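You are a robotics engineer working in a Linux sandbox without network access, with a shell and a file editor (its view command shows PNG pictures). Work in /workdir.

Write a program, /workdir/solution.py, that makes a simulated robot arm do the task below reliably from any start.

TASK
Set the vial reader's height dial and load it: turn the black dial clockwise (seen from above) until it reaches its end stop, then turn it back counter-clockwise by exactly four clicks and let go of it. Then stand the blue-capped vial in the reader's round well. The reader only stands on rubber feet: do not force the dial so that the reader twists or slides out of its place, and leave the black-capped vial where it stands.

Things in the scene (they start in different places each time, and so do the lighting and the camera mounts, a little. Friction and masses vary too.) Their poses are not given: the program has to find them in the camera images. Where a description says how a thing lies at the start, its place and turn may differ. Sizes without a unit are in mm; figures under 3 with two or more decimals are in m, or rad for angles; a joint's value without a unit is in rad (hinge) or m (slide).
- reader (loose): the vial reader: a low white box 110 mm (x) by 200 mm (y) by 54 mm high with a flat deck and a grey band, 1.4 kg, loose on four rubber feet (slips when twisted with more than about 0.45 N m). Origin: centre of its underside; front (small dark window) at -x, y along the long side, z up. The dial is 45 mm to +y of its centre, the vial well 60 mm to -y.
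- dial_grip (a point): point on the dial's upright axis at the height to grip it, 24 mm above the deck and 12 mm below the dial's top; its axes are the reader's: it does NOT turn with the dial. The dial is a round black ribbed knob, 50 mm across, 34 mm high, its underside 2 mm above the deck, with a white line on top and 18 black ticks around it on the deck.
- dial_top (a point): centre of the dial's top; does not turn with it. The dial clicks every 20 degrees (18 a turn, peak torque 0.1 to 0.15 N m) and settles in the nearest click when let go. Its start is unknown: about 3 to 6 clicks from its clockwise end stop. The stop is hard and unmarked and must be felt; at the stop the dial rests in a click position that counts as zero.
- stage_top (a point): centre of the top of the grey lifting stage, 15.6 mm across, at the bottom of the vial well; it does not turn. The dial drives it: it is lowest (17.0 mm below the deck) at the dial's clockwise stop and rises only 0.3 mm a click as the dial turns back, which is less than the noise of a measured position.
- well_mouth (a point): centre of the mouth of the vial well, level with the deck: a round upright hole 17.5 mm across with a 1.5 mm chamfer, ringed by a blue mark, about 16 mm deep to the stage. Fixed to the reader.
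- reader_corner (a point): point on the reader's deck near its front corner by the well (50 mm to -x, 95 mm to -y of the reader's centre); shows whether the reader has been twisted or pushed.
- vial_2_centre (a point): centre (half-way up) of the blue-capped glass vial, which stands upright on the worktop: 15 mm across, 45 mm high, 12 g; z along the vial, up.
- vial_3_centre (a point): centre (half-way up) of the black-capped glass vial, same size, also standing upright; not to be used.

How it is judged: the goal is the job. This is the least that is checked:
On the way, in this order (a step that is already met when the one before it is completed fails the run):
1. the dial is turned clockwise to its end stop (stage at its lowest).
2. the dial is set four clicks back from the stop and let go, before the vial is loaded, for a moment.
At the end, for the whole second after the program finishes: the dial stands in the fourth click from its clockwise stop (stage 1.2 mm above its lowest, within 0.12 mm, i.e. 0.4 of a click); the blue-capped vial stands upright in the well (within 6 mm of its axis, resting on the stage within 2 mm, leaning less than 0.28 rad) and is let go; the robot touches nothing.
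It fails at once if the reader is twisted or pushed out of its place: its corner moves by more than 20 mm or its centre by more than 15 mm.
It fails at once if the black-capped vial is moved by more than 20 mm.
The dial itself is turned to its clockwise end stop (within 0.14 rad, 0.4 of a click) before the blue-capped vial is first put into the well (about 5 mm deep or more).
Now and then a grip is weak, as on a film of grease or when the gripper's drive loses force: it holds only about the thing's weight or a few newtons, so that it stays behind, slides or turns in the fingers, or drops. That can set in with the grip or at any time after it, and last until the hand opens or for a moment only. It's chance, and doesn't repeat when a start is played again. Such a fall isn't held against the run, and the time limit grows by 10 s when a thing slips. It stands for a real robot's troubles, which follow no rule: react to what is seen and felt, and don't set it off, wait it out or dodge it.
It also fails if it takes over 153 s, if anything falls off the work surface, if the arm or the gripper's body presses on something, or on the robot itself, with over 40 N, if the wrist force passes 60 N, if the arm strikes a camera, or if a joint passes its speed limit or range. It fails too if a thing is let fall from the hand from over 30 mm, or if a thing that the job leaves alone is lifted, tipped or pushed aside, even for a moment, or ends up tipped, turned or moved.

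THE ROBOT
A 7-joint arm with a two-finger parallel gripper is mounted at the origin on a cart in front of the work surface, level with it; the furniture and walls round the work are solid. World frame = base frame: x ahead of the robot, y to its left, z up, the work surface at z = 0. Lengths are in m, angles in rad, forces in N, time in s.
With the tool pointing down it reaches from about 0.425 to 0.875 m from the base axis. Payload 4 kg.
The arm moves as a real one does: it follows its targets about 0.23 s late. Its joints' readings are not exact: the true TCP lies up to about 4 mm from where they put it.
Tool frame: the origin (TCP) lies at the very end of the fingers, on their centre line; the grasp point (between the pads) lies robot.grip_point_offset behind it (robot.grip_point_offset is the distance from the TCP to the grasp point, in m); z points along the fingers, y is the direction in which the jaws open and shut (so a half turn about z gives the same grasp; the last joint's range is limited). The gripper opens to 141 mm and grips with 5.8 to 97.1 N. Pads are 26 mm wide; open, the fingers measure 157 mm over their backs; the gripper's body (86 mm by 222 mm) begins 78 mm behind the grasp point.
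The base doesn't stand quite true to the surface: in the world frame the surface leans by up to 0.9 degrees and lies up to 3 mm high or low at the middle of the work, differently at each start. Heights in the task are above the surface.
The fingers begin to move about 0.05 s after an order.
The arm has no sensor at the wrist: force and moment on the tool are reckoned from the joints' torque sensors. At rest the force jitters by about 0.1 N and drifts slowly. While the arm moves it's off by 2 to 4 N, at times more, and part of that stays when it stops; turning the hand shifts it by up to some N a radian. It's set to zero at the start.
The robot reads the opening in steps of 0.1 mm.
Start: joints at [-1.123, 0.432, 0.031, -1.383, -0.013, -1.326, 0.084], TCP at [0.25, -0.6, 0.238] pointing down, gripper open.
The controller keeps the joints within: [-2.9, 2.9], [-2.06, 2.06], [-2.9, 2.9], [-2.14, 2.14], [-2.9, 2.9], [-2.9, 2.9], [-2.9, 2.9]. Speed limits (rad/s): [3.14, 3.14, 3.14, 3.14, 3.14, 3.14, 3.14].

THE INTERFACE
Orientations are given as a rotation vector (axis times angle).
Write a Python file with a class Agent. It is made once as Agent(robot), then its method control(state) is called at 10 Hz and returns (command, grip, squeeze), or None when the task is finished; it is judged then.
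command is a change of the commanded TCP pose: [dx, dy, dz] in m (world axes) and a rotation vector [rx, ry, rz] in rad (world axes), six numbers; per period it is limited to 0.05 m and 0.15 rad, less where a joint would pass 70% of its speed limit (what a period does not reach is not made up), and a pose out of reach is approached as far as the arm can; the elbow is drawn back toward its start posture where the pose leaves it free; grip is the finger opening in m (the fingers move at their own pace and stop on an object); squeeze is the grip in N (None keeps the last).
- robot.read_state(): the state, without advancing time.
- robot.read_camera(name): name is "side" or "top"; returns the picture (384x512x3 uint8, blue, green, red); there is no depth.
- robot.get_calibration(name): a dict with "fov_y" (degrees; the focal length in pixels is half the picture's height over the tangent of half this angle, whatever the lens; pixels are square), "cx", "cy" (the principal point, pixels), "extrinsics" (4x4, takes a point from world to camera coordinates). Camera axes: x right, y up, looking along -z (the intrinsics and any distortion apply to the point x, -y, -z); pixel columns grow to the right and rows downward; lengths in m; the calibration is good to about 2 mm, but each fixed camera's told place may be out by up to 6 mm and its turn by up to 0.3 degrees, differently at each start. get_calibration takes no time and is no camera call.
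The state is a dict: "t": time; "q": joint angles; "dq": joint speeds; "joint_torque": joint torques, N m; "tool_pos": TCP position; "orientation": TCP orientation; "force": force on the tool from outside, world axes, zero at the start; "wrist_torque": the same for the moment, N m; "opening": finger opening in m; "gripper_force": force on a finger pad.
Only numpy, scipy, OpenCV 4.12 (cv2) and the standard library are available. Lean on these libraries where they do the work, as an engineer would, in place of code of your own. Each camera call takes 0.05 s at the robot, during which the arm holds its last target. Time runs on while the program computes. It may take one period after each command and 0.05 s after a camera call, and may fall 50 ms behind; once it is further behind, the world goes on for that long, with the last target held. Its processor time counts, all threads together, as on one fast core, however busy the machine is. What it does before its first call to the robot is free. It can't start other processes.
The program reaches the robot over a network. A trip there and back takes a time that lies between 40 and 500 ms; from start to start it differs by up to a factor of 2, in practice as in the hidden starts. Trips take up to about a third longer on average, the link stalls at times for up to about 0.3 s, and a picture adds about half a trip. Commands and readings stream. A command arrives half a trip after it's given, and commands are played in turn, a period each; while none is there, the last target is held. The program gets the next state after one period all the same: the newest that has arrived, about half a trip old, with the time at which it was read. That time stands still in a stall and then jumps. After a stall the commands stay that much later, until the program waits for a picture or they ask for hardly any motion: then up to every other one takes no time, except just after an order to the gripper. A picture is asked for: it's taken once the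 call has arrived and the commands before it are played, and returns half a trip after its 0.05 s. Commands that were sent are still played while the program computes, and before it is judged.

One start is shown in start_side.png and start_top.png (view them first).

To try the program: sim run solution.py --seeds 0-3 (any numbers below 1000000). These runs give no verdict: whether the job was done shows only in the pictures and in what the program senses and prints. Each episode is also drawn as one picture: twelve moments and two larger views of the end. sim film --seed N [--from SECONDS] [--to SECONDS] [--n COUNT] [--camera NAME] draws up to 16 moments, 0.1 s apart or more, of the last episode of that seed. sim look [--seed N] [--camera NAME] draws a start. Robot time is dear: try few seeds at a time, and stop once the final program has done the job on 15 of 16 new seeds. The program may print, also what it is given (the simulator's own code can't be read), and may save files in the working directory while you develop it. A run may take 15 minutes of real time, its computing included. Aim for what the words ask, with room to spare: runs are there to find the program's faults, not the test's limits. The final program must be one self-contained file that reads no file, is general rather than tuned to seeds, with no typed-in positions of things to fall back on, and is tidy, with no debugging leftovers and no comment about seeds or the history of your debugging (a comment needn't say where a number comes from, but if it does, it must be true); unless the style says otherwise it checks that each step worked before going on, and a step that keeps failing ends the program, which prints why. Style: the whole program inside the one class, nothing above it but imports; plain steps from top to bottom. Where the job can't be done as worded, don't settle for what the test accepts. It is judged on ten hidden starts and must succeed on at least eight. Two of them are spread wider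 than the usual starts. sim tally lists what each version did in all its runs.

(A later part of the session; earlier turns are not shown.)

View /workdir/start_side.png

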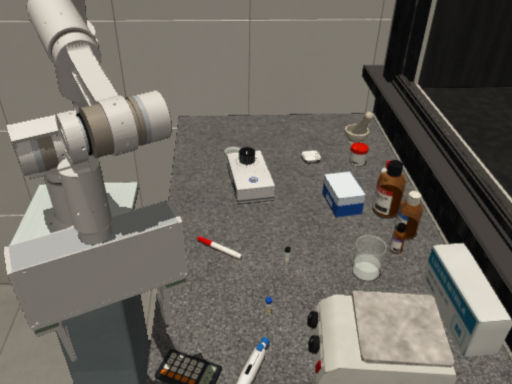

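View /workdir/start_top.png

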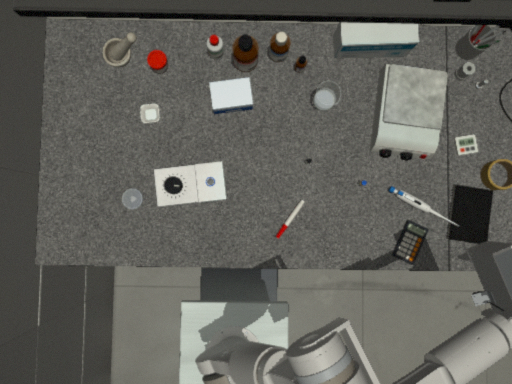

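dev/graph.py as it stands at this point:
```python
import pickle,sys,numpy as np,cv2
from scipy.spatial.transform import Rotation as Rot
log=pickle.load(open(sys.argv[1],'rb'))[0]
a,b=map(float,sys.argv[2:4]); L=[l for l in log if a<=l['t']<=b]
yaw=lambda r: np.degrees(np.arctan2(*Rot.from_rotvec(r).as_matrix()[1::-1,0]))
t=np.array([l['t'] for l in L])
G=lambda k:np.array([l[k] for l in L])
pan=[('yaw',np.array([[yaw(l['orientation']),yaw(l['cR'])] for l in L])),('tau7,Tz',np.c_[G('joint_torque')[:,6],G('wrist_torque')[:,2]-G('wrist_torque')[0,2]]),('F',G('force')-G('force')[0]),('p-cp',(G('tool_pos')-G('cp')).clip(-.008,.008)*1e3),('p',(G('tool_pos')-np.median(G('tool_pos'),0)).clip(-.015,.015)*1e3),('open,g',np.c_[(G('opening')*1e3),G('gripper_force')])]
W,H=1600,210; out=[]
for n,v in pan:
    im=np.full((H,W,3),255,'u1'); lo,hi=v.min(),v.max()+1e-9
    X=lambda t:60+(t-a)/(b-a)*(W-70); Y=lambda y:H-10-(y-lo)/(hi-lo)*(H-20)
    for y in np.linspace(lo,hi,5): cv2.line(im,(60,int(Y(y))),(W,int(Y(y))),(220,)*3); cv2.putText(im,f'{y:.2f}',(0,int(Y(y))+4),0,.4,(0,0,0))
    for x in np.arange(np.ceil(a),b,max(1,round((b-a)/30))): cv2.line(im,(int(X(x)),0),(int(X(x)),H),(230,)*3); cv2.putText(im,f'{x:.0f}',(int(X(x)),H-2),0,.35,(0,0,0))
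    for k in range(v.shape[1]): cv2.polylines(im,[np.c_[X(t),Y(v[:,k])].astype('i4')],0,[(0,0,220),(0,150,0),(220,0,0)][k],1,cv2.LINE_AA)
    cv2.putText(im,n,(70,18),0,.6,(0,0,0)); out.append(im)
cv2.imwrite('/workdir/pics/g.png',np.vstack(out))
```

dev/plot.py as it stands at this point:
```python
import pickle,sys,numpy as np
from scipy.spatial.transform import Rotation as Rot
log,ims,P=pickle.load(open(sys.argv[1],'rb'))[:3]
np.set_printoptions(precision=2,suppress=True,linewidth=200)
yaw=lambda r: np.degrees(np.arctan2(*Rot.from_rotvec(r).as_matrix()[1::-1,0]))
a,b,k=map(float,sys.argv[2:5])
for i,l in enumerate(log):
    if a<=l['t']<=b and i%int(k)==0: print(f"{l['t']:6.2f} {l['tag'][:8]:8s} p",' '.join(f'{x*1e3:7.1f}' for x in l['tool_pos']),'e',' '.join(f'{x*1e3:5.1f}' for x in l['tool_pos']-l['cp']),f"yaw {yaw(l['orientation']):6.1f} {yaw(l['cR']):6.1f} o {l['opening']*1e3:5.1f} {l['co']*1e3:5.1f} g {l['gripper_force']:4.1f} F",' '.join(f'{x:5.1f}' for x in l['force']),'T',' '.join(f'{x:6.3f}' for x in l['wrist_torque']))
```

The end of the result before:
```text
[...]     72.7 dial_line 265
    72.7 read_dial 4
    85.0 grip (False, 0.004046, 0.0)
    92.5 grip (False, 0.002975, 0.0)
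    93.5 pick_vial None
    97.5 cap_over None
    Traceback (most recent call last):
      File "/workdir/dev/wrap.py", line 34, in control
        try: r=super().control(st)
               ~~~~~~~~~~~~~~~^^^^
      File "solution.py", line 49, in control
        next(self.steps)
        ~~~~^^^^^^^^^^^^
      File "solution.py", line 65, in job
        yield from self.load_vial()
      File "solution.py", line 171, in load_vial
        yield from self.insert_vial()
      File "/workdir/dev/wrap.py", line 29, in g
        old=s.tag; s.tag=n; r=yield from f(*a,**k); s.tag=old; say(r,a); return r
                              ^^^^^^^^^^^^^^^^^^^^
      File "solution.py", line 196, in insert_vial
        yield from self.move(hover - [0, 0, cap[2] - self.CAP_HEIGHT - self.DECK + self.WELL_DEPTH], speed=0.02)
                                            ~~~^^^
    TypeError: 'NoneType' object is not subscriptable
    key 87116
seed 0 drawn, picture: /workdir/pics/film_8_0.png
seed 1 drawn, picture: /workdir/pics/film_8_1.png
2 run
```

```bash
cd /workdir; python3 dev/graph.py data/r_87116.pkl 0 97; cp pics/g.png pics/g1.png; python3 dev/graph.py data/r_82456.pkl 0 97; python3 dev/plot.py data/r_87116.pkl 50 64 3
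```

View /workdir/pics/g1.png

View /workdir/pics/g.png

View /workdir/pics/film_8_1.png

```text
 50.07 release_ p   590.8   186.9    66.5 e  -2.5  -0.6  -1.2 yaw   65.9   66.0 o  67.5  80.0 g  0.0 F  -1.8  10.7   0.5 T  0.365 -0.000  0.698
 50.37 release_ p   592.1   187.1    66.6 e  -1.1  -0.4  -1.2 yaw   66.0   66.0 o  80.0  80.0 g  0.0 F  -2.4  11.3   1.4 T  0.415  0.004  0.757
 50.67 read_dia p   593.0   187.4    67.6 e  -0.2  -0.1 -37.2 yaw   66.0   66.0 o  80.0  80.0 g  0.0 F  -2.4  10.3   1.8 T  0.426 -0.006  0.703
 50.97 read_dia p   593.1   187.4    67.8 e  -1.3  -9.0 -58.3 yaw   66.0   67.3 o  80.0  80.0 g  0.0 F  -2.1  10.3   2.0 T  0.437 -0.041  0.685
 51.27 read_dia p   592.8   187.3    71.0 e  -6.0 -101.5 -66.2 yaw   66.0   80.6 o  80.0  80.0 g  0.0 F  -2.1  10.4  -1.4 T  0.299  0.055  0.712
 51.56 read_dia p   593.0   187.3   103.5 e  -0.2 -170.2 -41.5 yaw   66.0   90.0 o  80.0  80.0 g  0.0 F  -2.3  11.1   0.1 T  0.296  0.084  0.763
 51.83          p   597.2   194.5   124.7 e   3.8 -161.6 -20.2 yaw   67.4   89.3 o  80.0  80.0 g  0.0 F  -2.2   7.7  -0.9 T  0.038  0.031  0.698
 53.05          p   593.5   357.0   145.0 e  -2.2  19.6   2.3 yaw   89.9   79.7 o  80.0  80.0 g  0.0 F  -4.8  10.3   0.6 T  0.332  0.135  0.609
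 53.35          p   593.3   357.4   145.0 e  -5.0  53.6   6.2 yaw   90.0   62.4 o  80.0  80.0 g  0.0 F  -4.6  10.6   0.8 T  0.360  0.128  0.622
 53.65          p   594.2   353.8   145.2 e  -4.8  89.9  11.0 yaw   87.6   41.5 o  80.0  80.0 g  0.0 F  -5.9  11.3   0.2 T  0.339  0.213  0.737
 53.93          p   596.9   334.3   140.0 e  -0.4 108.1  10.2 yaw   77.8   21.3 o  80.0  80.0 g  0.0 F  -3.2  11.6   0.0 T  0.376  0.098  0.692
 54.26          p   599.4   299.9   135.6 e   4.7 101.6   9.3 yaw   60.1    6.0 o  80.0  80.0 g  0.0 F  -1.6  11.8  -0.6 T  0.328  0.079  0.785
 54.54          p   600.0   263.8   131.5 e   6.8  76.3   6.5 yaw   41.1   -0.0 o  80.0  80.0 g  0.0 F   0.3   9.9  -0.6 T  0.276  0.024  0.729
 54.86          p   598.1   225.9   127.2 e   4.9  38.3  20.2 yaw   20.4   -0.0 o  80.0  80.0 g  0.0 F   1.8   9.8   0.8 T  0.268 -0.120  0.810
 55.15          p   594.7   201.1   124.3 e   1.5  13.6  47.4 yaw    6.7   -0.0 o  80.0  80.0 g  0.0 F   2.3   9.6   0.1 T  0.253 -0.066  0.857
 55.43          p   593.3   189.6   122.3 e   0.1   2.1  54.3 yaw    1.0    0.0 o  80.0  58.0 g  0.0 F   2.1   7.4   1.0 T  0.198 -0.087  0.648
 55.74          p   593.9   188.2   106.9 e   0.7   0.7  38.9 yaw    0.0    0.0 o  80.0  58.0 g  0.0 F   2.7   7.8   1.7 T  0.207 -0.163  0.670
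 56.05          p   593.2   187.6    78.2 e  -0.0   0.1  10.2 yaw   -0.0    0.0 o  80.0  58.0 g  0.0 F   2.8   6.9   0.5 T  0.182 -0.142  0.614
 56.35          p   595.1   182.5    69.3 e   1.9  -5.0   1.3 yaw   -0.5    0.0 o  58.4  58.0 g  0.0 F   3.3   4.7   0.2 T -0.055 -0.218  0.667
 56.66          p   594.1   183.8    67.2 e   1.0  -3.7  -0.8 yaw    0.2    0.0 o  58.1  58.0 g  2.1 F   4.3   2.3   3.3 T -0.828 -0.207  0.608
 56.96          p   593.9   183.9    66.6 e   0.8  -3.7  -1.4 yaw   -0.1    0.0 o  58.1  58.0 g  2.5 F   4.4   1.5   1.5 T -0.948 -0.452  0.638
 57.23          p   593.9   183.9    66.6 e   0.7  -3.6  -1.4 yaw   -0.1    0.0 o  58.1  58.0 g  2.4 F   4.5   1.8   1.3 T -0.926 -0.464  0.638
 57.53          p   593.9   183.9    66.6 e   0.4  -1.8  -0.7 yaw   -0.1   -0.0 o  58.1  58.0 g  2.4 F   4.4   2.2   1.0 T -0.871 -0.462  0.670
 57.85          p   594.0   183.9    66.7 e   0.8  -3.6  -1.3 yaw   -0.1   -0.0 o  58.1  58.0 g  2.5 F   4.6   2.1   0.3 T -0.891 -0.514  0.673
 58.13          p   593.9   184.0    66.7 e   0.8  -3.6  -1.3 yaw   -0.1   -0.0 o  58.1  58.0 g  2.5 F   4.7   2.0   0.2 T -0.918 -0.526  0.684
 58.45          p   593.5   185.3    66.8 e   0.3  -2.2  -1.2 yaw   -0.1   -0.0 o  58.1  58.0 g  2.8 F   4.2   0.6  -2.5 T -1.024 -0.492  0.606
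 58.76          p   592.7   187.4    67.0 e  -0.5  -0.2  -1.0 yaw   -0.1   -0.0 o  58.1  58.0 g  2.5 F   5.0   1.0  -4.1 T -0.853 -0.445  0.638
 59.05          p   592.6   187.5    67.0 e  -0.5   0.0  -1.0 yaw   -0.1   -0.0 o  58.1  58.0 g  2.5 F   5.0   1.1  -4.5 T -0.835 -0.437  0.627
 59.34          p   592.7   187.6    67.0 e  -0.5   0.0  -1.0 yaw   -0.1   -0.0 o  58.1  58.0 g  2.5 F   4.9   1.1  -4.4 T -0.837 -0.402  0.617
 59.66          p   592.6   187.6    67.0 e  -0.5   0.0  -1.0 yaw   -0.1   -0.0 o  58.1  58.0 g  2.5 F   4.9   1.1  -4.5 T -0.869 -0.402  0.629
 59.92          p   592.6   187.6    67.0 e  -0.3   0.0  -0.5 yaw   -0.1   -0.0 o  58.1  58.0 g  2.5 F   5.0   1.0  -4.4 T -0.823 -0.410  0.625
 60.25          p   592.6   187.6    67.0 e  -0.5   0.0  -1.0 yaw   -0.1   -0.0 o  58.1  58.0 g  2.5 F   4.8   1.1  -4.5 T -0.857 -0.386  0.599
 60.53          p   592.6   187.6    67.0 e  -0.6   0.0  -1.0 yaw   -0.1   -0.0 o  58.1  58.0 g  2.5 F   4.7   1.0  -4.7 T -0.837 -0.393  0.600
 60.82          p   592.3   187.6    67.4 e  -0.9   0.0  -0.6 yaw   -0.0   -0.0 o  58.1  58.0 g  2.4 F   4.3   1.0  -4.8 T -0.766 -0.277  0.595
 61.15          p   592.3   187.6    67.5 e  -0.9   0.1  -0.5 yaw   -0.0   -0.0 o  58.1  58.0 g  2.5 F   3.3   1.1  -5.4 T -0.821 -0.109  0.562
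 61.44          p   592.3   187.6    67.5 e  -0.9   0.1  -0.5 yaw   -0.0   -0.0 o  58.1  58.0 g  2.5 F   3.3   1.1  -5.5 T -0.810 -0.109  0.560
 61.75          p   592.3   187.6    67.6 e  -0.9   0.1  -0.4 yaw   -0.0   -0.0 o  58.1  58.0 g  2.5 F   3.3   1.1  -5.3 T -0.812 -0.142  0.560
 62.06          p   592.3   187.6    67.6 e  -0.9   0.1  -0.4 yaw   -0.0   -0.0 o  58.1  58.0 g  2.5 F   3.4   1.0  -5.2 T -0.817 -0.155  0.555
 62.36          p   592.3   187.6    67.6 e  -0.5   0.0  -0.2 yaw   -0.0   -0.0 o  58.1  58.0 g  2.5 F   3.5   1.1  -5.1 T -0.807 -0.171  0.589
 62.64 grip     p   592.3   187.6    67.6 e  -0.9   0.1  -0.4 yaw   -0.0   -0.0 o  58.1  55.0 g  2.5 F   3.5   1.1  -5.1 T -0.795 -0.172  0.572
 62.95 grip     p   592.3   187.6    67.7 e  -0.9   0.1  -0.3 yaw   -0.0   -0.0 o  58.1  46.0 g  2.5 F   3.9   0.8  -5.4 T -0.832 -0.128  0.560
 63.23 grip     p   592.3   187.6    67.8 e  -0.9   0.1  -0.2 yaw   -0.0   -0.0 o  58.1  40.0 g  2.5 F   3.0   1.0  -5.4 T -0.812  0.068  0.567
 63.53 grip     p   592.5   187.3    67.9 e  -0.7  -0.2  -0.1 yaw   -0.1   -0.0 o  50.0  40.0 g  2.6 F   3.6   0.6  -5.3 T -0.899  0.033  0.565
 63.86 turn_dia p   590.6   195.7    68.1 e  -2.6   8.2   0.2 yaw    0.0    6.5 o  49.7  40.0 g 12.0 F   4.5   5.4  -9.3 T -0.305 -0.225  0.599
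```

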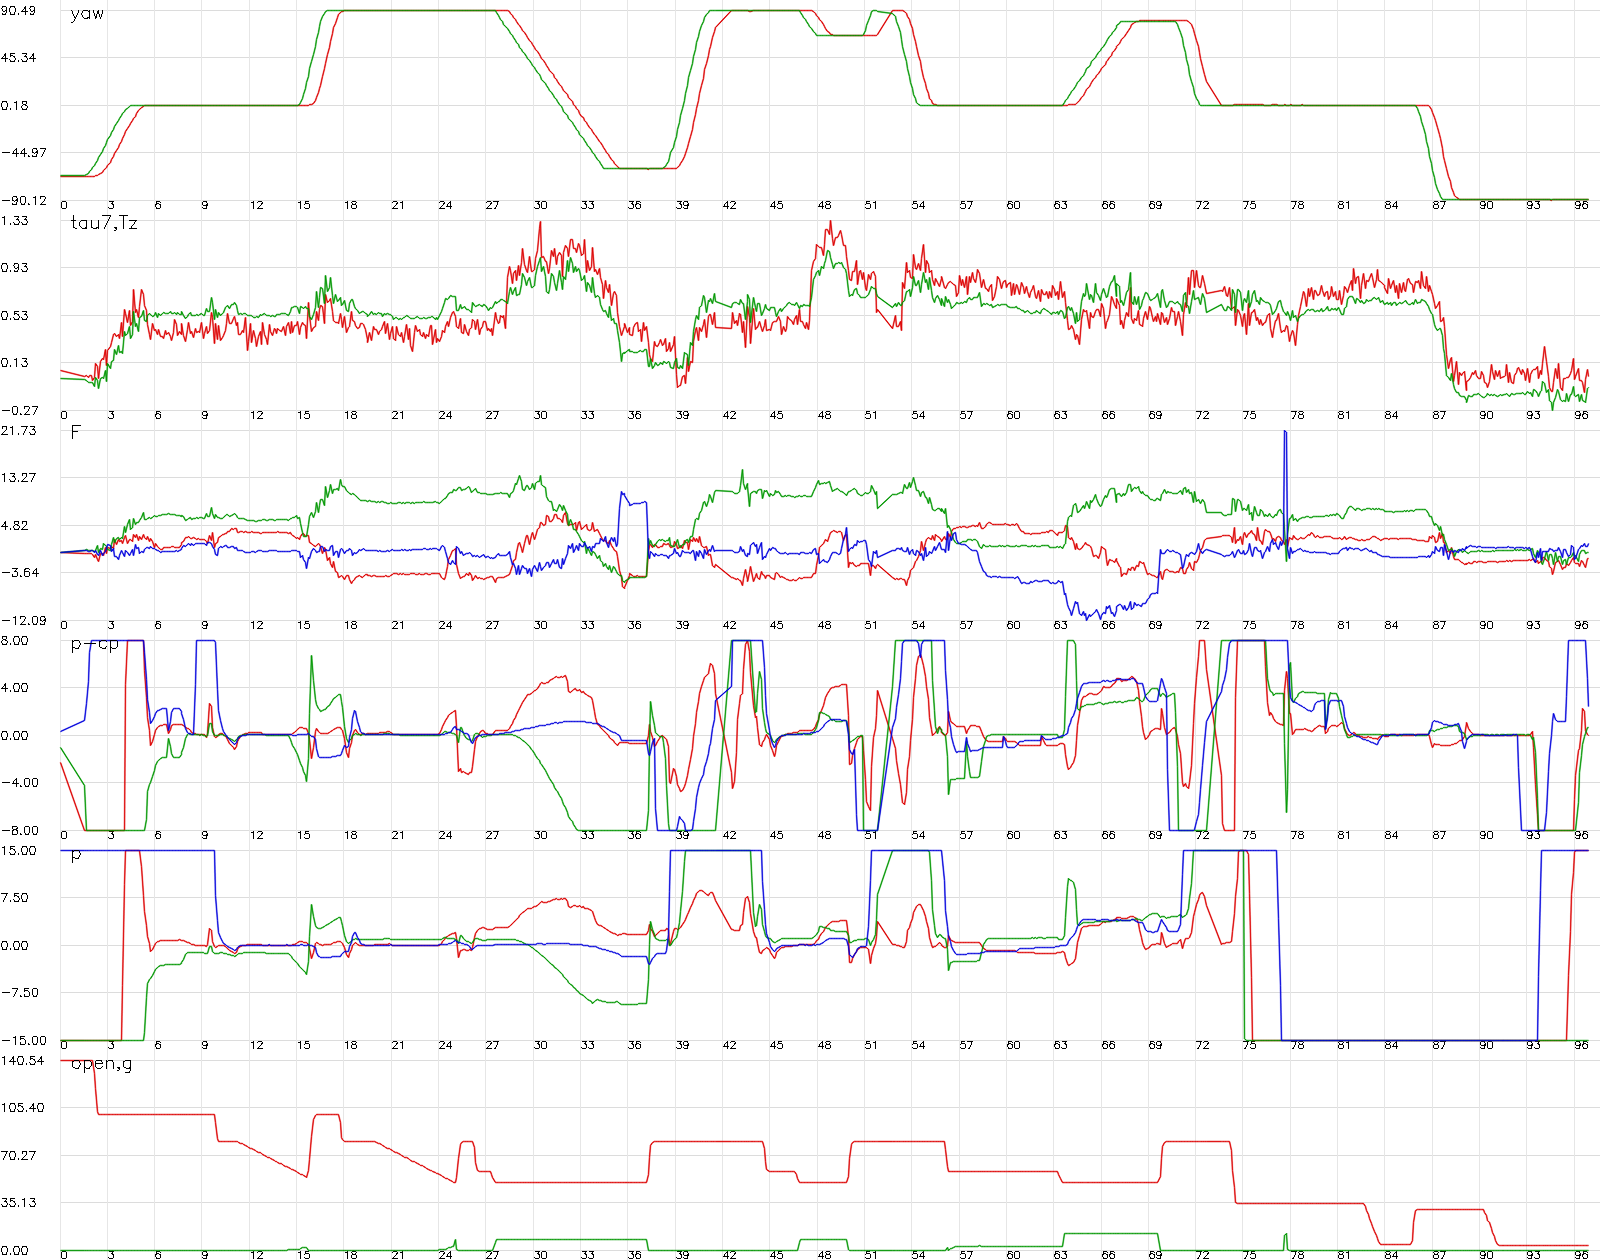

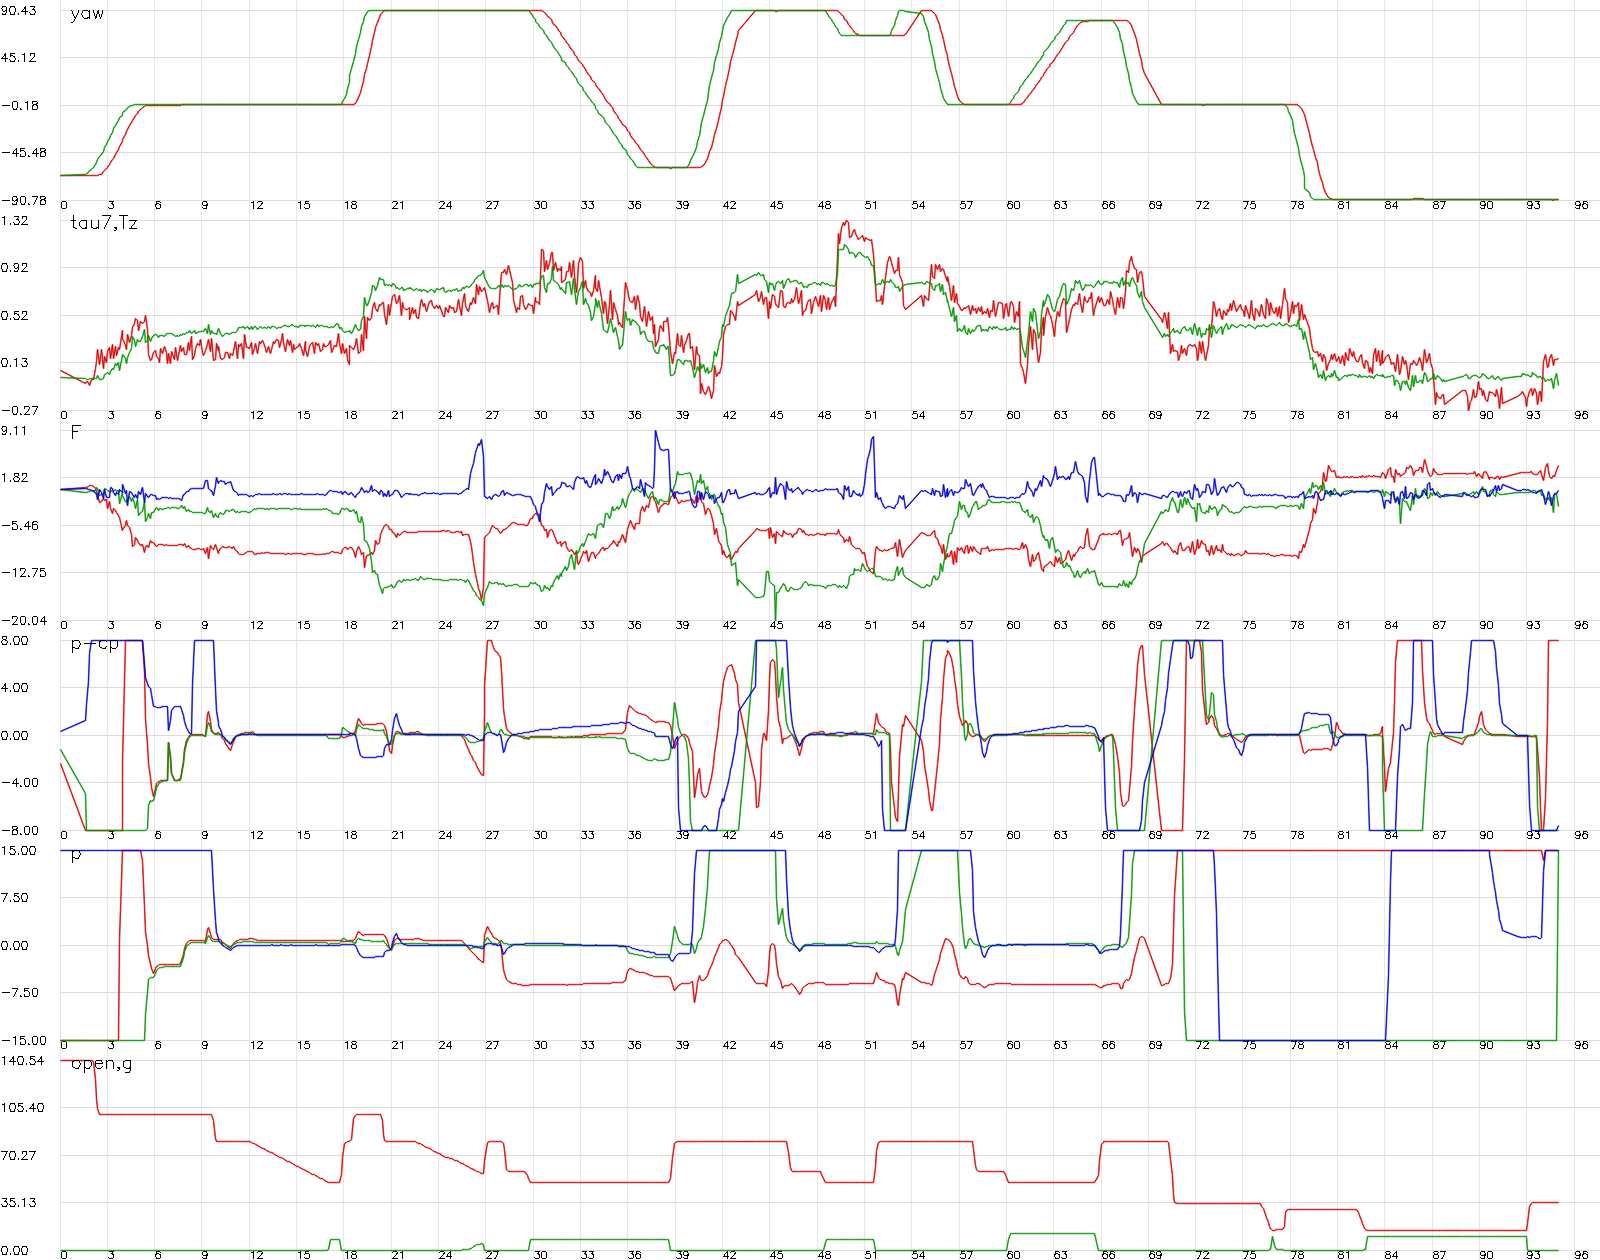

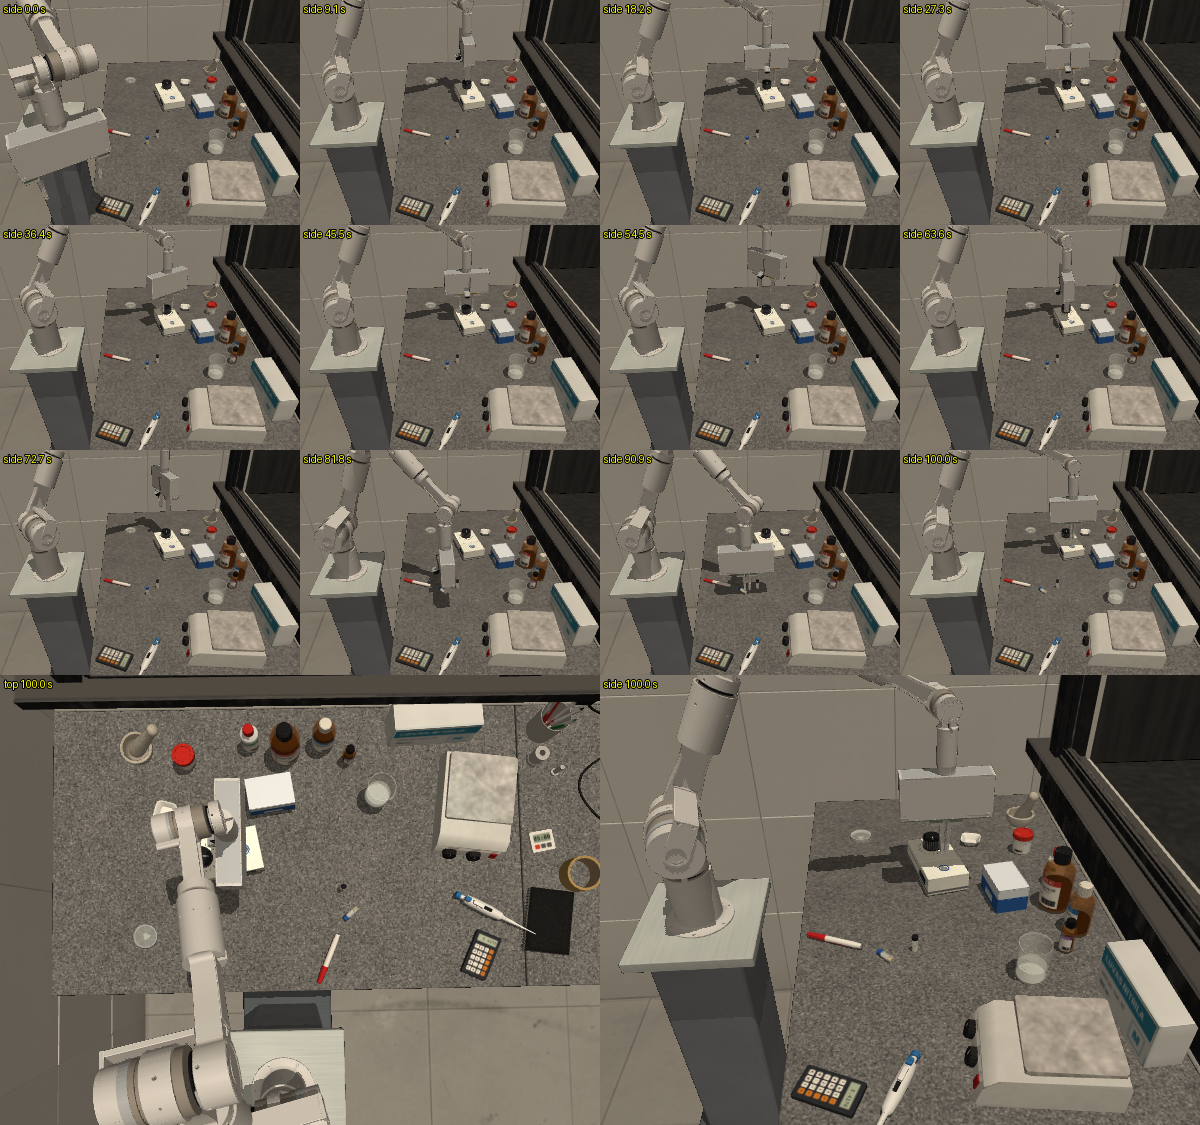

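```bash
cd /workdir; python3 dev/plot.py data/r_87116.pkl 13.9 16.2 1; echo; python3 dev/plot.py data/r_87116.pkl 23.6 25.8 1;echo; python3 dev/plot.py data/r_82456.pkl 16.5 18.2 1; echo; python3 dev/plot.py data/r_82456.pkl 25.2 27.2 1; echo;  python3 dev/plot.py data/r_82456.pkl 86.5 94 2
```

View /workdir/pics/film_8_0.png

```text
 13.94 feel_dia p   593.5   185.2    68.0 e   0.0  -0.0   0.0 yaw   -0.0    0.0 o  64.1  59.6 g  0.0 F   3.6   5.7   0.1 T  0.162 -0.100  0.541
 14.02 feel_dia p   593.5   185.2    68.0 e   0.0  -0.0   0.0 yaw   -0.0    0.0 o  63.8  59.0 g  0.0 F   3.5   5.8   0.1 T  0.144 -0.090  0.553
 14.18 feel_dia p   593.5   185.2    68.0 e   0.0  -0.0   0.0 yaw   -0.0    0.0 o  62.7  58.4 g  0.0 F   3.5   5.8   0.1 T  0.170 -0.108  0.548
 14.28 feel_dia p   593.5   185.2    68.0 e   0.0  -0.0   0.0 yaw   -0.0    0.0 o  62.1  57.8 g  0.0 F   3.5   5.9   0.1 T  0.164 -0.093  0.550
 14.38 feel_dia p   593.5   185.2    68.0 e   0.0  -0.0   0.0 yaw   -0.0    0.0 o  61.5  57.2 g  0.0 F   3.5   5.8   0.1 T  0.188 -0.103  0.544
 14.48 feel_dia p   593.5   185.2    68.0 e   0.0  -0.1   0.0 yaw   -0.0    0.0 o  60.9  56.6 g  0.1 F   3.3   5.6   0.0 T  0.121 -0.093  0.534
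 14.58 feel_dia p   593.5   184.9    68.0 e   0.1  -0.4   0.0 yaw   -0.0    0.0 o  60.3  56.0 g  0.1 F   3.5   6.0   0.1 T  0.123 -0.067  0.570
 14.67 feel_dia p   593.5   184.6    68.0 e   0.1  -0.6   0.0 yaw   -0.0    0.0 o  59.9  55.4 g  0.2 F   3.2   6.0   0.3 T  0.083 -0.038  0.603
 14.76 feel_dia p   593.6   184.3    68.0 e   0.1  -0.9  -0.0 yaw   -0.1    0.0 o  59.3  54.8 g  0.2 F   3.0   6.1   0.2 T  0.065 -0.027  0.606
 14.84 feel_dia p   593.7   184.1    68.0 e   0.2  -1.1  -0.0 yaw   -0.2    0.0 o  58.8  54.2 g  0.3 F   2.8   6.2   0.3 T  0.033 -0.002  0.613
 14.97 feel_dia p   593.8   183.7    68.0 e   0.4  -1.5  -0.0 yaw   -0.2    0.0 o  58.0  53.6 g  0.2 F   2.5   6.6   0.2 T  0.111 -0.022  0.612
 15.03 feel_dia p   593.9   183.6    68.0 e   0.5  -1.7   0.0 yaw   -0.2    0.0 o  57.6  80.0 g  0.4 F   2.6   6.0   0.1 T  0.033  0.003  0.602
 15.17 centre_o p   594.1   183.1    68.0 e   0.6  -2.1   0.0 yaw   -0.2    0.7 o  56.8 100.0 g  0.2 F   2.2   6.1   0.2 T  0.086 -0.008  0.555
 15.28 centre_o p   594.1   182.9    68.0 e   0.7  -2.4   0.0 yaw   -0.2    2.8 o  56.2 100.0 g  0.8 F   2.8   5.1  -0.9 T -0.163 -0.053  0.614
 15.37 centre_o p   594.1   182.7    68.0 e   0.6  -2.7   0.0 yaw   -0.2    6.0 o  55.7 100.0 g  1.5 F   3.2   3.4  -0.6 T -0.499 -0.141  0.603
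 15.45 centre_o p   594.0   182.4    68.0 e   0.6  -3.0   0.0 yaw   -0.1   10.3 o  55.1 100.0 g  1.8 F   3.3   2.9  -1.3 T -0.591 -0.112  0.590
 15.53 centre_o p   594.0   182.2    68.0 e   0.6  -3.4   0.0 yaw   -0.0   15.4 o  54.6 100.0 g  2.0 F   2.8   2.8  -1.9 T -0.640 -0.033  0.610
 15.66 centre_o p   594.0   181.8    68.0 e   0.6  -3.9   0.0 yaw   -0.1   21.3 o  53.9 100.0 g  1.9 F   3.0   2.8  -2.9 T -0.586 -0.125  0.592
 15.78 centre_o p   593.6   183.9    68.1 e   0.1  -2.0   0.1 yaw    0.0   27.6 o  58.5 100.0 g  0.0 F   2.9   5.0  -0.9 T  0.043 -0.029  0.590
 15.84 centre_o p   593.1   187.9    68.0 e  -0.4   1.8   0.0 yaw    0.3   34.4 o  66.9 100.0 g  0.0 F   1.8   6.4  -1.2 T  0.240  0.020  0.530
 15.97 centre_o p   591.4   192.9    67.9 e  -2.0   6.7  -0.1 yaw    1.1   41.5 o  84.3 100.0 g  0.0 F   1.6   7.1   0.1 T  0.290 -0.021  0.504
 16.07 centre_o p   592.3   191.0    67.9 e  -1.1   4.6  -0.1 yaw    2.1   48.5 o  96.9 100.0 g  0.0 F   1.2   6.2   0.7 T  0.158 -0.055  0.547
 16.18 centre_o p   593.8   189.5    67.6 e   0.3   3.0  -0.4 yaw    4.4   55.6 o  99.7 100.0 g  0.0 F   1.1   7.2   0.3 T  0.170 -0.039  0.606

 23.62 feel_dia p   593.5   187.3    68.0 e   0.0  -0.0   0.0 yaw   90.0   90.0 o  58.3  53.6 g  0.0 F  -3.9   8.9   0.6 T  0.298  0.102  0.527
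 23.77 feel_dia p   593.5   187.3    68.0 e   0.0  -0.0   0.0 yaw   90.0   90.0 o  57.4  53.0 g  0.0 F  -3.9   9.0   0.5 T  0.319  0.107  0.505
 23.85 feel_dia p   593.5   187.3    68.0 e   0.0  -0.0   0.0 yaw   90.0   90.0 o  56.9  52.4 g  0.0 F  -3.8   8.8   0.5 T  0.317  0.089  0.521
 23.92 feel_dia p   593.5   187.3    68.0 e   0.0  -0.0   0.0 yaw   90.0   90.0 o  56.5  51.8 g  0.0 F  -3.9   8.9   0.5 T  0.294  0.099  0.501
 24.07 feel_dia p   593.5   187.3    68.0 e   0.1  -0.0   0.0 yaw   90.0   90.0 o  55.6  51.2 g  0.1 F  -3.8   8.7   0.3 T  0.286  0.077  0.535
 24.18 feel_dia p   593.9   187.4    68.1 e   0.4   0.1   0.1 yaw   90.0   90.0 o  55.0  50.6 g  0.1 F  -4.5   9.1   0.9 T  0.333  0.076  0.571
 24.27 feel_dia p   594.2   187.5    68.1 e   0.7   0.1   0.1 yaw   90.0   90.0 o  54.4  50.0 g  0.2 F  -4.7   9.2   1.1 T  0.324  0.057  0.594
 24.38 feel_dia p   594.5   187.6    68.1 e   1.0   0.3   0.1 yaw   90.0   90.0 o  53.8  49.4 g  0.2 F  -4.9   9.5   0.9 T  0.297  0.063  0.641
 24.46 feel_dia p   594.7   187.6    68.1 e   1.3   0.3   0.1 yaw   90.0   90.0 o  53.2  80.0 g  0.5 F  -4.4   9.5   0.1 T  0.306 -0.072  0.677
 24.58 feel_dia p   594.9   187.6    68.2 e   1.5   0.2   0.2 yaw   90.0   90.0 o  52.6  80.0 g  1.2 F  -2.6  10.1  -1.1 T  0.408 -0.374  0.669
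 24.66 feel_dia p   595.1   187.6    68.2 e   1.7   0.2   0.2 yaw   90.0   90.0 o  52.1  80.0 g  1.8 F  -1.3  10.4  -1.9 T  0.473 -0.593  0.675
 24.73 feel_dia p   595.3   187.6    68.2 e   1.8   0.2   0.2 yaw   90.0   90.0 o  51.6  80.0 g  2.2 F  -0.6  10.7  -2.1 T  0.515 -0.765  0.704
 24.88 feel_dia p   595.3   187.5    68.5 e   1.9   0.1   0.5 yaw   90.0   90.0 o  50.8  80.0 g  2.6 F   0.2  10.7  -1.5 T  0.589 -0.968  0.696
 24.97 feel_dia p   595.5   187.4    68.6 e   2.0   0.1   0.6 yaw   90.0   90.0 o  50.2  80.0 g  2.6 F   0.3  11.1  -1.8 T  0.559 -0.983  0.698
 25.07 feel_dia p   595.5   187.4    68.7 e   2.1   0.1   0.7 yaw   90.0   90.0 o  49.7  80.0 g  7.5 F   0.7  11.0  -2.1 T  0.592 -1.055  0.691
 25.17          p   594.5   187.3    68.5 e   0.7  -0.1   0.5 yaw   89.9   90.0 o  53.8  80.0 g  0.1 F  -2.2  11.0   1.1 T  0.480 -0.135  0.576
 25.27          p   591.6   186.7    68.5 e  -3.1  -0.6   0.5 yaw   90.0   90.0 o  67.5  80.0 g  0.0 F  -3.8  11.5   0.7 T  0.358  0.091  0.575
 25.38          p   592.7   188.0    68.4 e  -2.8   0.7   0.4 yaw   90.1   90.0 o  78.1  80.0 g  0.0 F  -4.6  11.6  -0.3 T  0.325  0.148  0.623
 25.43          p   592.7   188.0    68.3 e  -3.2   0.7   0.3 yaw   90.1   90.0 o  79.4  80.0 g  0.0 F  -4.5  11.0   0.0 T  0.331  0.131  0.597
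 25.56          p   592.8   187.5    68.2 e  -3.1   0.1   0.2 yaw   90.0   90.0 o  80.0  58.0 g  0.0 F  -4.4  11.1  -0.5 T  0.284  0.137  0.605
 25.64          p   592.8   187.3    68.2 e  -3.1  -0.0   0.2 yaw   90.0   90.0 o  80.0  58.0 g  0.0 F  -4.3  11.2  -0.5 T  0.285  0.125  0.608
 25.76          p   592.7   187.1    68.1 e  -3.3  -0.3   0.1 yaw   90.0   90.0 o  80.0  58.0 g  0.0 F  -3.8  11.4  -0.3 T  0.307  0.126  0.581

 16.53 feel_dia p   528.6   213.2    68.0 e   0.0  -0.0   0.0 yaw   -0.0    0.0 o  53.2  48.8 g  0.0 F -10.0  -3.0  -0.7 T -0.538  1.705  0.432
 16.63 feel_dia p   528.6   213.2    68.0 e   0.0  -0.0   0.0 yaw   -0.0    0.0 o  52.6  48.2 g  0.0 F  -9.9  -3.0  -0.8 T -0.529  1.728  0.427
 16.73 feel_dia p   528.6   213.2    68.0 e   0.0  -0.0   0.0 yaw   -0.0    0.0 o  52.0  47.6 g  0.0 F  -9.9  -3.0  -0.8 T -0.521  1.727  0.420
 16.79 feel_dia p   528.6   213.2    68.0 e   0.0  -0.0   0.0 yaw   -0.0    0.0 o  51.5  47.0 g  0.0 F  -9.9  -3.0  -0.9 T -0.522  1.703  0.422
 16.90 feel_dia p   528.6   213.2    68.0 e   0.0  -0.0   0.0 yaw   -0.0    0.0 o  50.9  46.4 g  0.0 F  -9.8  -3.0  -0.8 T -0.545  1.704  0.419
 17.03 feel_dia p   528.6   213.0    68.0 e   0.0  -0.3   0.0 yaw   -0.0    0.0 o  50.1  45.8 g  0.3 F  -9.8  -3.3  -0.3 T -0.531  1.686  0.417
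 17.13 feel_dia p   528.6   213.0    68.0 e   0.0  -0.3   0.0 yaw   -0.0    0.0 o  49.9  80.0 g  7.5 F  -9.6  -3.3  -0.1 T -0.540  1.641  0.410
 17.22 feel_dia p   528.6   213.0    68.0 e   0.0  -0.3   0.0 yaw   -0.0    0.0 o  49.9  80.0 g  7.5 F  -9.5  -3.4  -0.1 T -0.594  1.606  0.423
 17.29 feel_dia p   528.6   213.0    68.0 e   0.0  -0.3   0.0 yaw   -0.0    0.0 o  49.9  80.0 g  7.5 F  -9.5  -3.6  -0.3 T -0.597  1.618  0.410
 17.43 feel_dia p   528.6   213.0    68.0 e   0.0  -0.3   0.0 yaw   -0.0    0.0 o  49.9  80.0 g  7.5 F  -9.6  -3.7  -0.3 T -0.643  1.653  0.421
 17.52 feel_dia p   528.6   213.0    68.0 e   0.0  -0.3   0.0 yaw   -0.0    0.0 o  49.9  80.0 g  7.5 F  -9.7  -3.8  -0.3 T -0.649  1.663  0.444
 17.62 feel_dia p   528.6   213.0    68.0 e   0.0  -0.3   0.0 yaw   -0.0    0.0 o  49.9  80.0 g  7.5 F  -9.7  -3.8  -0.5 T -0.665  1.659  0.436
 17.73 feel_dia p   528.6   213.0    68.0 e   0.0  -0.3   0.0 yaw   -0.0    0.0 o  49.9  80.0 g  7.5 F  -9.8  -3.7  -0.5 T -0.657  1.674  0.405
 17.83 centre_o p   528.5   213.3    68.0 e  -0.1   0.1   0.0 yaw    0.0    0.7 o  55.6 100.0 g  0.0 F  -9.8  -2.9  -0.4 T -0.487  1.707  0.411
 17.93 centre_o p   528.4   213.9    68.0 e  -0.2   0.6   0.0 yaw    0.0    2.8 o  68.7 100.0 g  0.0 F  -9.3  -2.9  -0.7 T -0.538  1.602  0.388
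 18.03 centre_o p   528.4   213.8    68.0 e  -0.2   0.5   0.0 yaw    0.0    6.0 o  78.4 100.0 g  0.0 F  -9.0  -3.1  -0.4 T -0.542  1.542  0.375
 18.13 centre_o p   528.5   213.6    68.1 e  -0.1   0.4   0.1 yaw    0.0   10.3 o  79.8 100.0 g  0.0 F  -8.9  -2.9  -0.5 T -0.512  1.528  0.376

 25.23 feel_dia p   528.6   213.0    68.0 e   0.0  -0.0   0.0 yaw   90.0   90.0 o  65.5  60.2 g  0.0 F  -6.5 -13.9  -0.7 T -2.353  1.106  0.716
 25.32 feel_dia p   528.6   213.0    68.0 e   0.0  -0.0   0.0 yaw   90.0   90.0 o  64.9  59.6 g  0.0 F  -6.6 -13.8  -0.7 T -2.347  1.121  0.728
 25.43 feel_dia p   528.6   213.0    68.0 e   0.0  -0.0   0.0 yaw   90.0   90.0 o  64.3  59.0 g  0.0 F  -6.5 -13.9  -0.6 T -2.344  1.099  0.723
 25.53 feel_dia p   528.4   212.9    68.0 e  -0.2  -0.1   0.0 yaw   90.0   90.0 o  63.7  58.4 g  0.0 F  -7.0 -13.9  -0.3 T -2.367  1.190  0.752
 25.62 feel_dia p   528.2   212.9    68.0 e  -0.4  -0.1   0.0 yaw   90.0   90.0 o  63.1  57.8 g  0.2 F  -7.0 -13.9  -0.2 T -2.328  1.217  0.741
 25.70 feel_dia p   528.0   212.7    68.0 e  -0.6  -0.2  -0.0 yaw   90.0   90.0 o  62.7  57.2 g  0.1 F  -6.9 -14.3   0.0 T -2.426  1.186  0.759
 25.82 feel_dia p   527.6   212.6    68.0 e  -1.0  -0.4   0.0 yaw   90.0   90.0 o  61.9  56.6 g  0.3 F  -6.8 -13.9   0.1 T -2.322  1.225  0.754
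 25.88 feel_dia p   527.4   212.4    68.0 e  -1.2  -0.6   0.0 yaw   90.0   90.0 o  61.5  56.0 g  0.2 F  -7.0 -14.0  -0.0 T -2.354  1.237  0.747
 26.03 feel_dia p   527.0   212.3    68.0 e  -1.6  -0.7  -0.0 yaw   90.0   90.0 o  60.6  80.0 g  1.0 F  -8.1 -14.5   2.4 T -2.450  1.592  0.756
 26.10 feel_dia p   526.8   212.3    67.9 e  -1.8  -0.6  -0.1 yaw   90.0   90.0 o  60.3  80.0 g  1.3 F  -8.7 -14.9   3.0 T -2.521  1.722  0.771
 26.23 feel_dia p   526.5   212.4    67.8 e  -2.1  -0.6  -0.2 yaw   90.0   90.0 o  59.5  80.0 g  2.5 F -11.2 -15.6   3.9 T -2.630  2.301  0.793
 26.32 feel_dia p   526.3   212.4    67.8 e  -2.4  -0.6  -0.2 yaw   90.0   90.0 o  58.9  80.0 g  3.3 F -13.1 -15.8   5.6 T -2.720  2.755  0.821
 26.42 feel_dia p   526.0   212.4    67.7 e  -2.6  -0.6  -0.3 yaw   90.0   90.0 o  58.4  80.0 g  3.8 F -13.7 -16.2   6.0 T -2.803  2.965  0.828
 26.53 feel_dia p   525.7   212.5    67.6 e  -2.9  -0.5  -0.4 yaw   90.0   90.0 o  57.7  80.0 g  4.2 F -15.1 -16.5   7.0 T -2.828  3.215  0.852
 26.59 feel_dia p   525.5   212.5    67.6 e  -3.1  -0.5  -0.4 yaw   90.0   90.0 o  57.5  80.0 g  4.4 F -15.6 -17.0   6.7 T -2.912  3.302  0.853
 26.70 feel_dia p   525.3   212.6    67.6 e  -3.4  -0.4  -0.4 yaw   90.0   90.0 o  56.8  80.0 g  5.1 F -16.9 -17.0   7.6 T -2.973  3.657  0.861
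 26.82 feel_dia p   525.2   212.7    67.5 e  -3.4  -0.3  -0.5 yaw   90.0   90.0 o  56.8  80.0 g  3.7 F -15.0 -17.8   5.0 T -3.085  3.019  0.889
 26.92          p   529.3   213.3    67.9 e   1.8   0.3  -0.1 yaw   89.9   90.0 o  66.0  80.0 g  0.0 F  -7.4 -15.9  -1.0 T -2.690  1.257  0.835
 26.92          p   529.3   213.3    67.9 e   4.2   0.3  -0.1 yaw   89.9   90.0 o  66.0  80.0 g  0.0 F  -7.4 -15.9  -1.0 T -2.690  1.257  0.835
 27.13          p   530.8   214.0    68.2 e   7.9   1.0   0.2 yaw   90.0   90.0 o  79.7  80.0 g  0.0 F  -7.0 -15.1  -1.4 T -2.572  1.161  0.780

 86.62 insert_v p   545.4   107.8   123.9 e   1.5  -2.4  27.9 yaw  -89.9  -90.0 o  14.6   3.0 g  9.9 F   3.6  -0.3  -0.9 T -0.063 -0.574  0.008
 86.82 insert_v p   544.9   110.2   117.9 e   1.0   0.0  21.9 yaw  -89.9  -90.0 o  14.6   3.0 g  9.9 F   2.1  -1.2   1.1 T -0.210 -0.397 -0.030
 87.02 insert_v p   544.2   110.1   105.2 e   0.4  -0.1   9.2 yaw  -89.9  -90.0 o  14.6   3.0 g  9.9 F   2.3  -0.9   0.1 T -0.161 -0.377 -0.015
 87.20 insert_v p   544.0   110.1    98.6 e   0.1  -0.1   2.6 yaw  -90.0  -90.0 o  14.6   3.0 g  9.9 F   2.6  -0.9  -0.7 T -0.156 -0.422 -0.019
 87.36 insert_v p   544.0   110.1    96.9 e   0.1  -0.1   0.9 yaw  -90.0  -90.0 o  14.6   3.0 g  9.9 F   2.2  -0.3  -1.0 T -0.054 -0.324  0.010
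 87.62 insert_v p   543.9   110.2    96.2 e   0.0  -0.0   0.2 yaw  -90.0  -90.0 o  14.6   3.0 g  9.9 F   2.2  -1.2  -0.9 T -0.186 -0.302 -0.041
 87.78 insert_v p   543.8   110.1    96.0 e  -0.1  -0.1   0.2 yaw  -90.0  -90.0 o  14.6   3.0 g  9.9 F   2.4  -1.2  -0.8 T -0.187 -0.347 -0.037
 89.01 insert_v p   543.4   110.0    95.7 e  -0.5  -0.2   1.2 yaw  -90.0  -90.0 o  14.6   3.0 g  9.9 F   2.4  -0.5  -0.5 T -0.081 -0.386  0.005
 89.21 insert_v p   543.8   110.1    95.9 e  -0.1  -0.1   3.7 yaw  -90.0  -90.0 o  14.6   3.0 g  9.9 F   2.2  -0.7  -0.9 T -0.107 -0.326  0.006
 89.41 insert_v p   543.9   110.2    96.0 e  -0.0  -0.0   6.9 yaw  -90.0  -90.0 o  14.6   3.0 g  9.9 F   2.5  -0.7  -1.1 T -0.111 -0.351 -0.011
 89.59 insert_v p   543.8   110.1    95.9 e  -0.1  -0.1  10.4 yaw  -90.0  -90.0 o  14.6   3.0 g  9.9 F   2.5  -0.3  -0.9 T -0.048 -0.364  0.014
 89.81 insert_v p   544.4   110.3    94.9 e   0.5   0.1  13.2 yaw  -90.0  -90.0 o  14.6   3.0 g  9.9 F   2.1  -0.3  -1.3 T -0.039 -0.273  0.009
 89.99 insert_v p   545.4   110.6    93.6 e   1.6   0.4  15.6 yaw  -90.0  -90.0 o  14.6   3.0 g  9.9 F   2.1  -0.7  -0.4 T -0.091 -0.322 -0.003
 90.18 insert_v p   545.3   110.6    91.1 e   1.5   0.4  16.5 yaw  -90.0  -90.0 o  14.6   3.0 g  9.9 F   1.6   0.4   0.1 T  0.058 -0.279  0.027
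 90.40 insert_v p   544.3   110.3    87.1 e   0.5   0.1  15.3 yaw  -90.0  -90.0 o  14.6   3.0 g  9.9 F   2.7  -0.4  -0.1 T -0.092 -0.427  0.007
 90.61 insert_v p   544.0   110.2    83.2 e   0.1   0.0  13.2 yaw  -90.0  -90.0 o  14.6   3.0 g  9.9 F   1.6  -0.7  -0.8 T -0.118 -0.237 -0.015
 90.81 insert_v p   543.9   110.2    79.4 e   0.1  -0.0  10.1 yaw  -90.0  -90.0 o  14.6   3.0 g  9.9 F   1.8  -0.0  -0.3 T  0.015 -0.289  0.007
 90.98 insert_v p   543.9   110.2    76.4 e   0.0  -0.0   7.0 yaw  -90.0  -90.0 o  14.6   3.0 g  9.9 F   1.7  -1.0   0.6 T -0.182 -0.293 -0.026
 91.17 insert_v p   543.9   110.2    73.5 e   0.0  -0.0   4.1 yaw  -90.0  -90.0 o  14.6   3.0 g  9.9 F   1.9  -0.6   0.6 T -0.109 -0.335 -0.002
 91.38 insert_v p   543.9   110.2    71.1 e   0.0  -0.0   1.8 yaw  -90.0  -90.0 o  14.6   3.0 g  9.9 F   2.0  -0.8   0.1 T -0.154 -0.338 -0.034
 92.41 insert_v p   543.8   110.1    69.3 e  -0.1  -0.1  -0.0 yaw  -90.0  -90.0 o  14.6  35.0 g  9.9 F   2.5  -0.4  -0.1 T -0.060 -0.417  0.001
 92.67 insert_v p   543.8   110.1    69.3 e  -0.1  -0.1  -0.0 yaw  -90.0  -90.0 o  14.6  35.0 g  9.9 F   2.5  -0.5  -0.1 T -0.070 -0.426  0.003
 92.88 insert_v p   543.8   110.1    69.3 e  -0.1  -0.1  -0.0 yaw  -90.0  -90.0 o  14.6  35.0 g  9.9 F   2.6  -0.5  -0.1 T -0.085 -0.414  0.016
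 93.05 insert_v p   543.8   110.1    69.3 e  -0.1  -0.1  -0.0 yaw  -90.0  -90.0 o  19.4  35.0 g  0.0 F   2.6  -0.4   0.0 T -0.074 -0.427  0.018
 93.28 read_dia p   543.8   110.1    69.3 e  -0.1  -0.1 -19.6 yaw  -90.0  -90.0 o  34.7  35.0 g  0.0 F   2.7  -0.4  -0.3 T -0.069 -0.428  0.001
 93.47 read_dia p   543.7   110.1    69.3 e  -0.2  -0.1 -49.9 yaw  -90.0  -90.0 o  35.0  35.0 g  0.0 F   2.4  -0.2  -0.5 T -0.025 -0.344  0.021
 93.68 read_dia p   543.7   110.1    69.3 e  -1.2  -6.0 -56.2 yaw  -90.0  -90.0 o  35.0  35.0 g  0.0 F   2.3  -0.5  -0.3 T -0.063 -0.356 -0.003
 93.87 read_dia p   543.6   110.1    69.1 e  -6.1 -47.4 -59.5 yaw  -90.0  -90.0 o  35.0  35.0 g  0.0 F   2.8  -0.2  -0.1 T -0.034 -0.460  0.003
```

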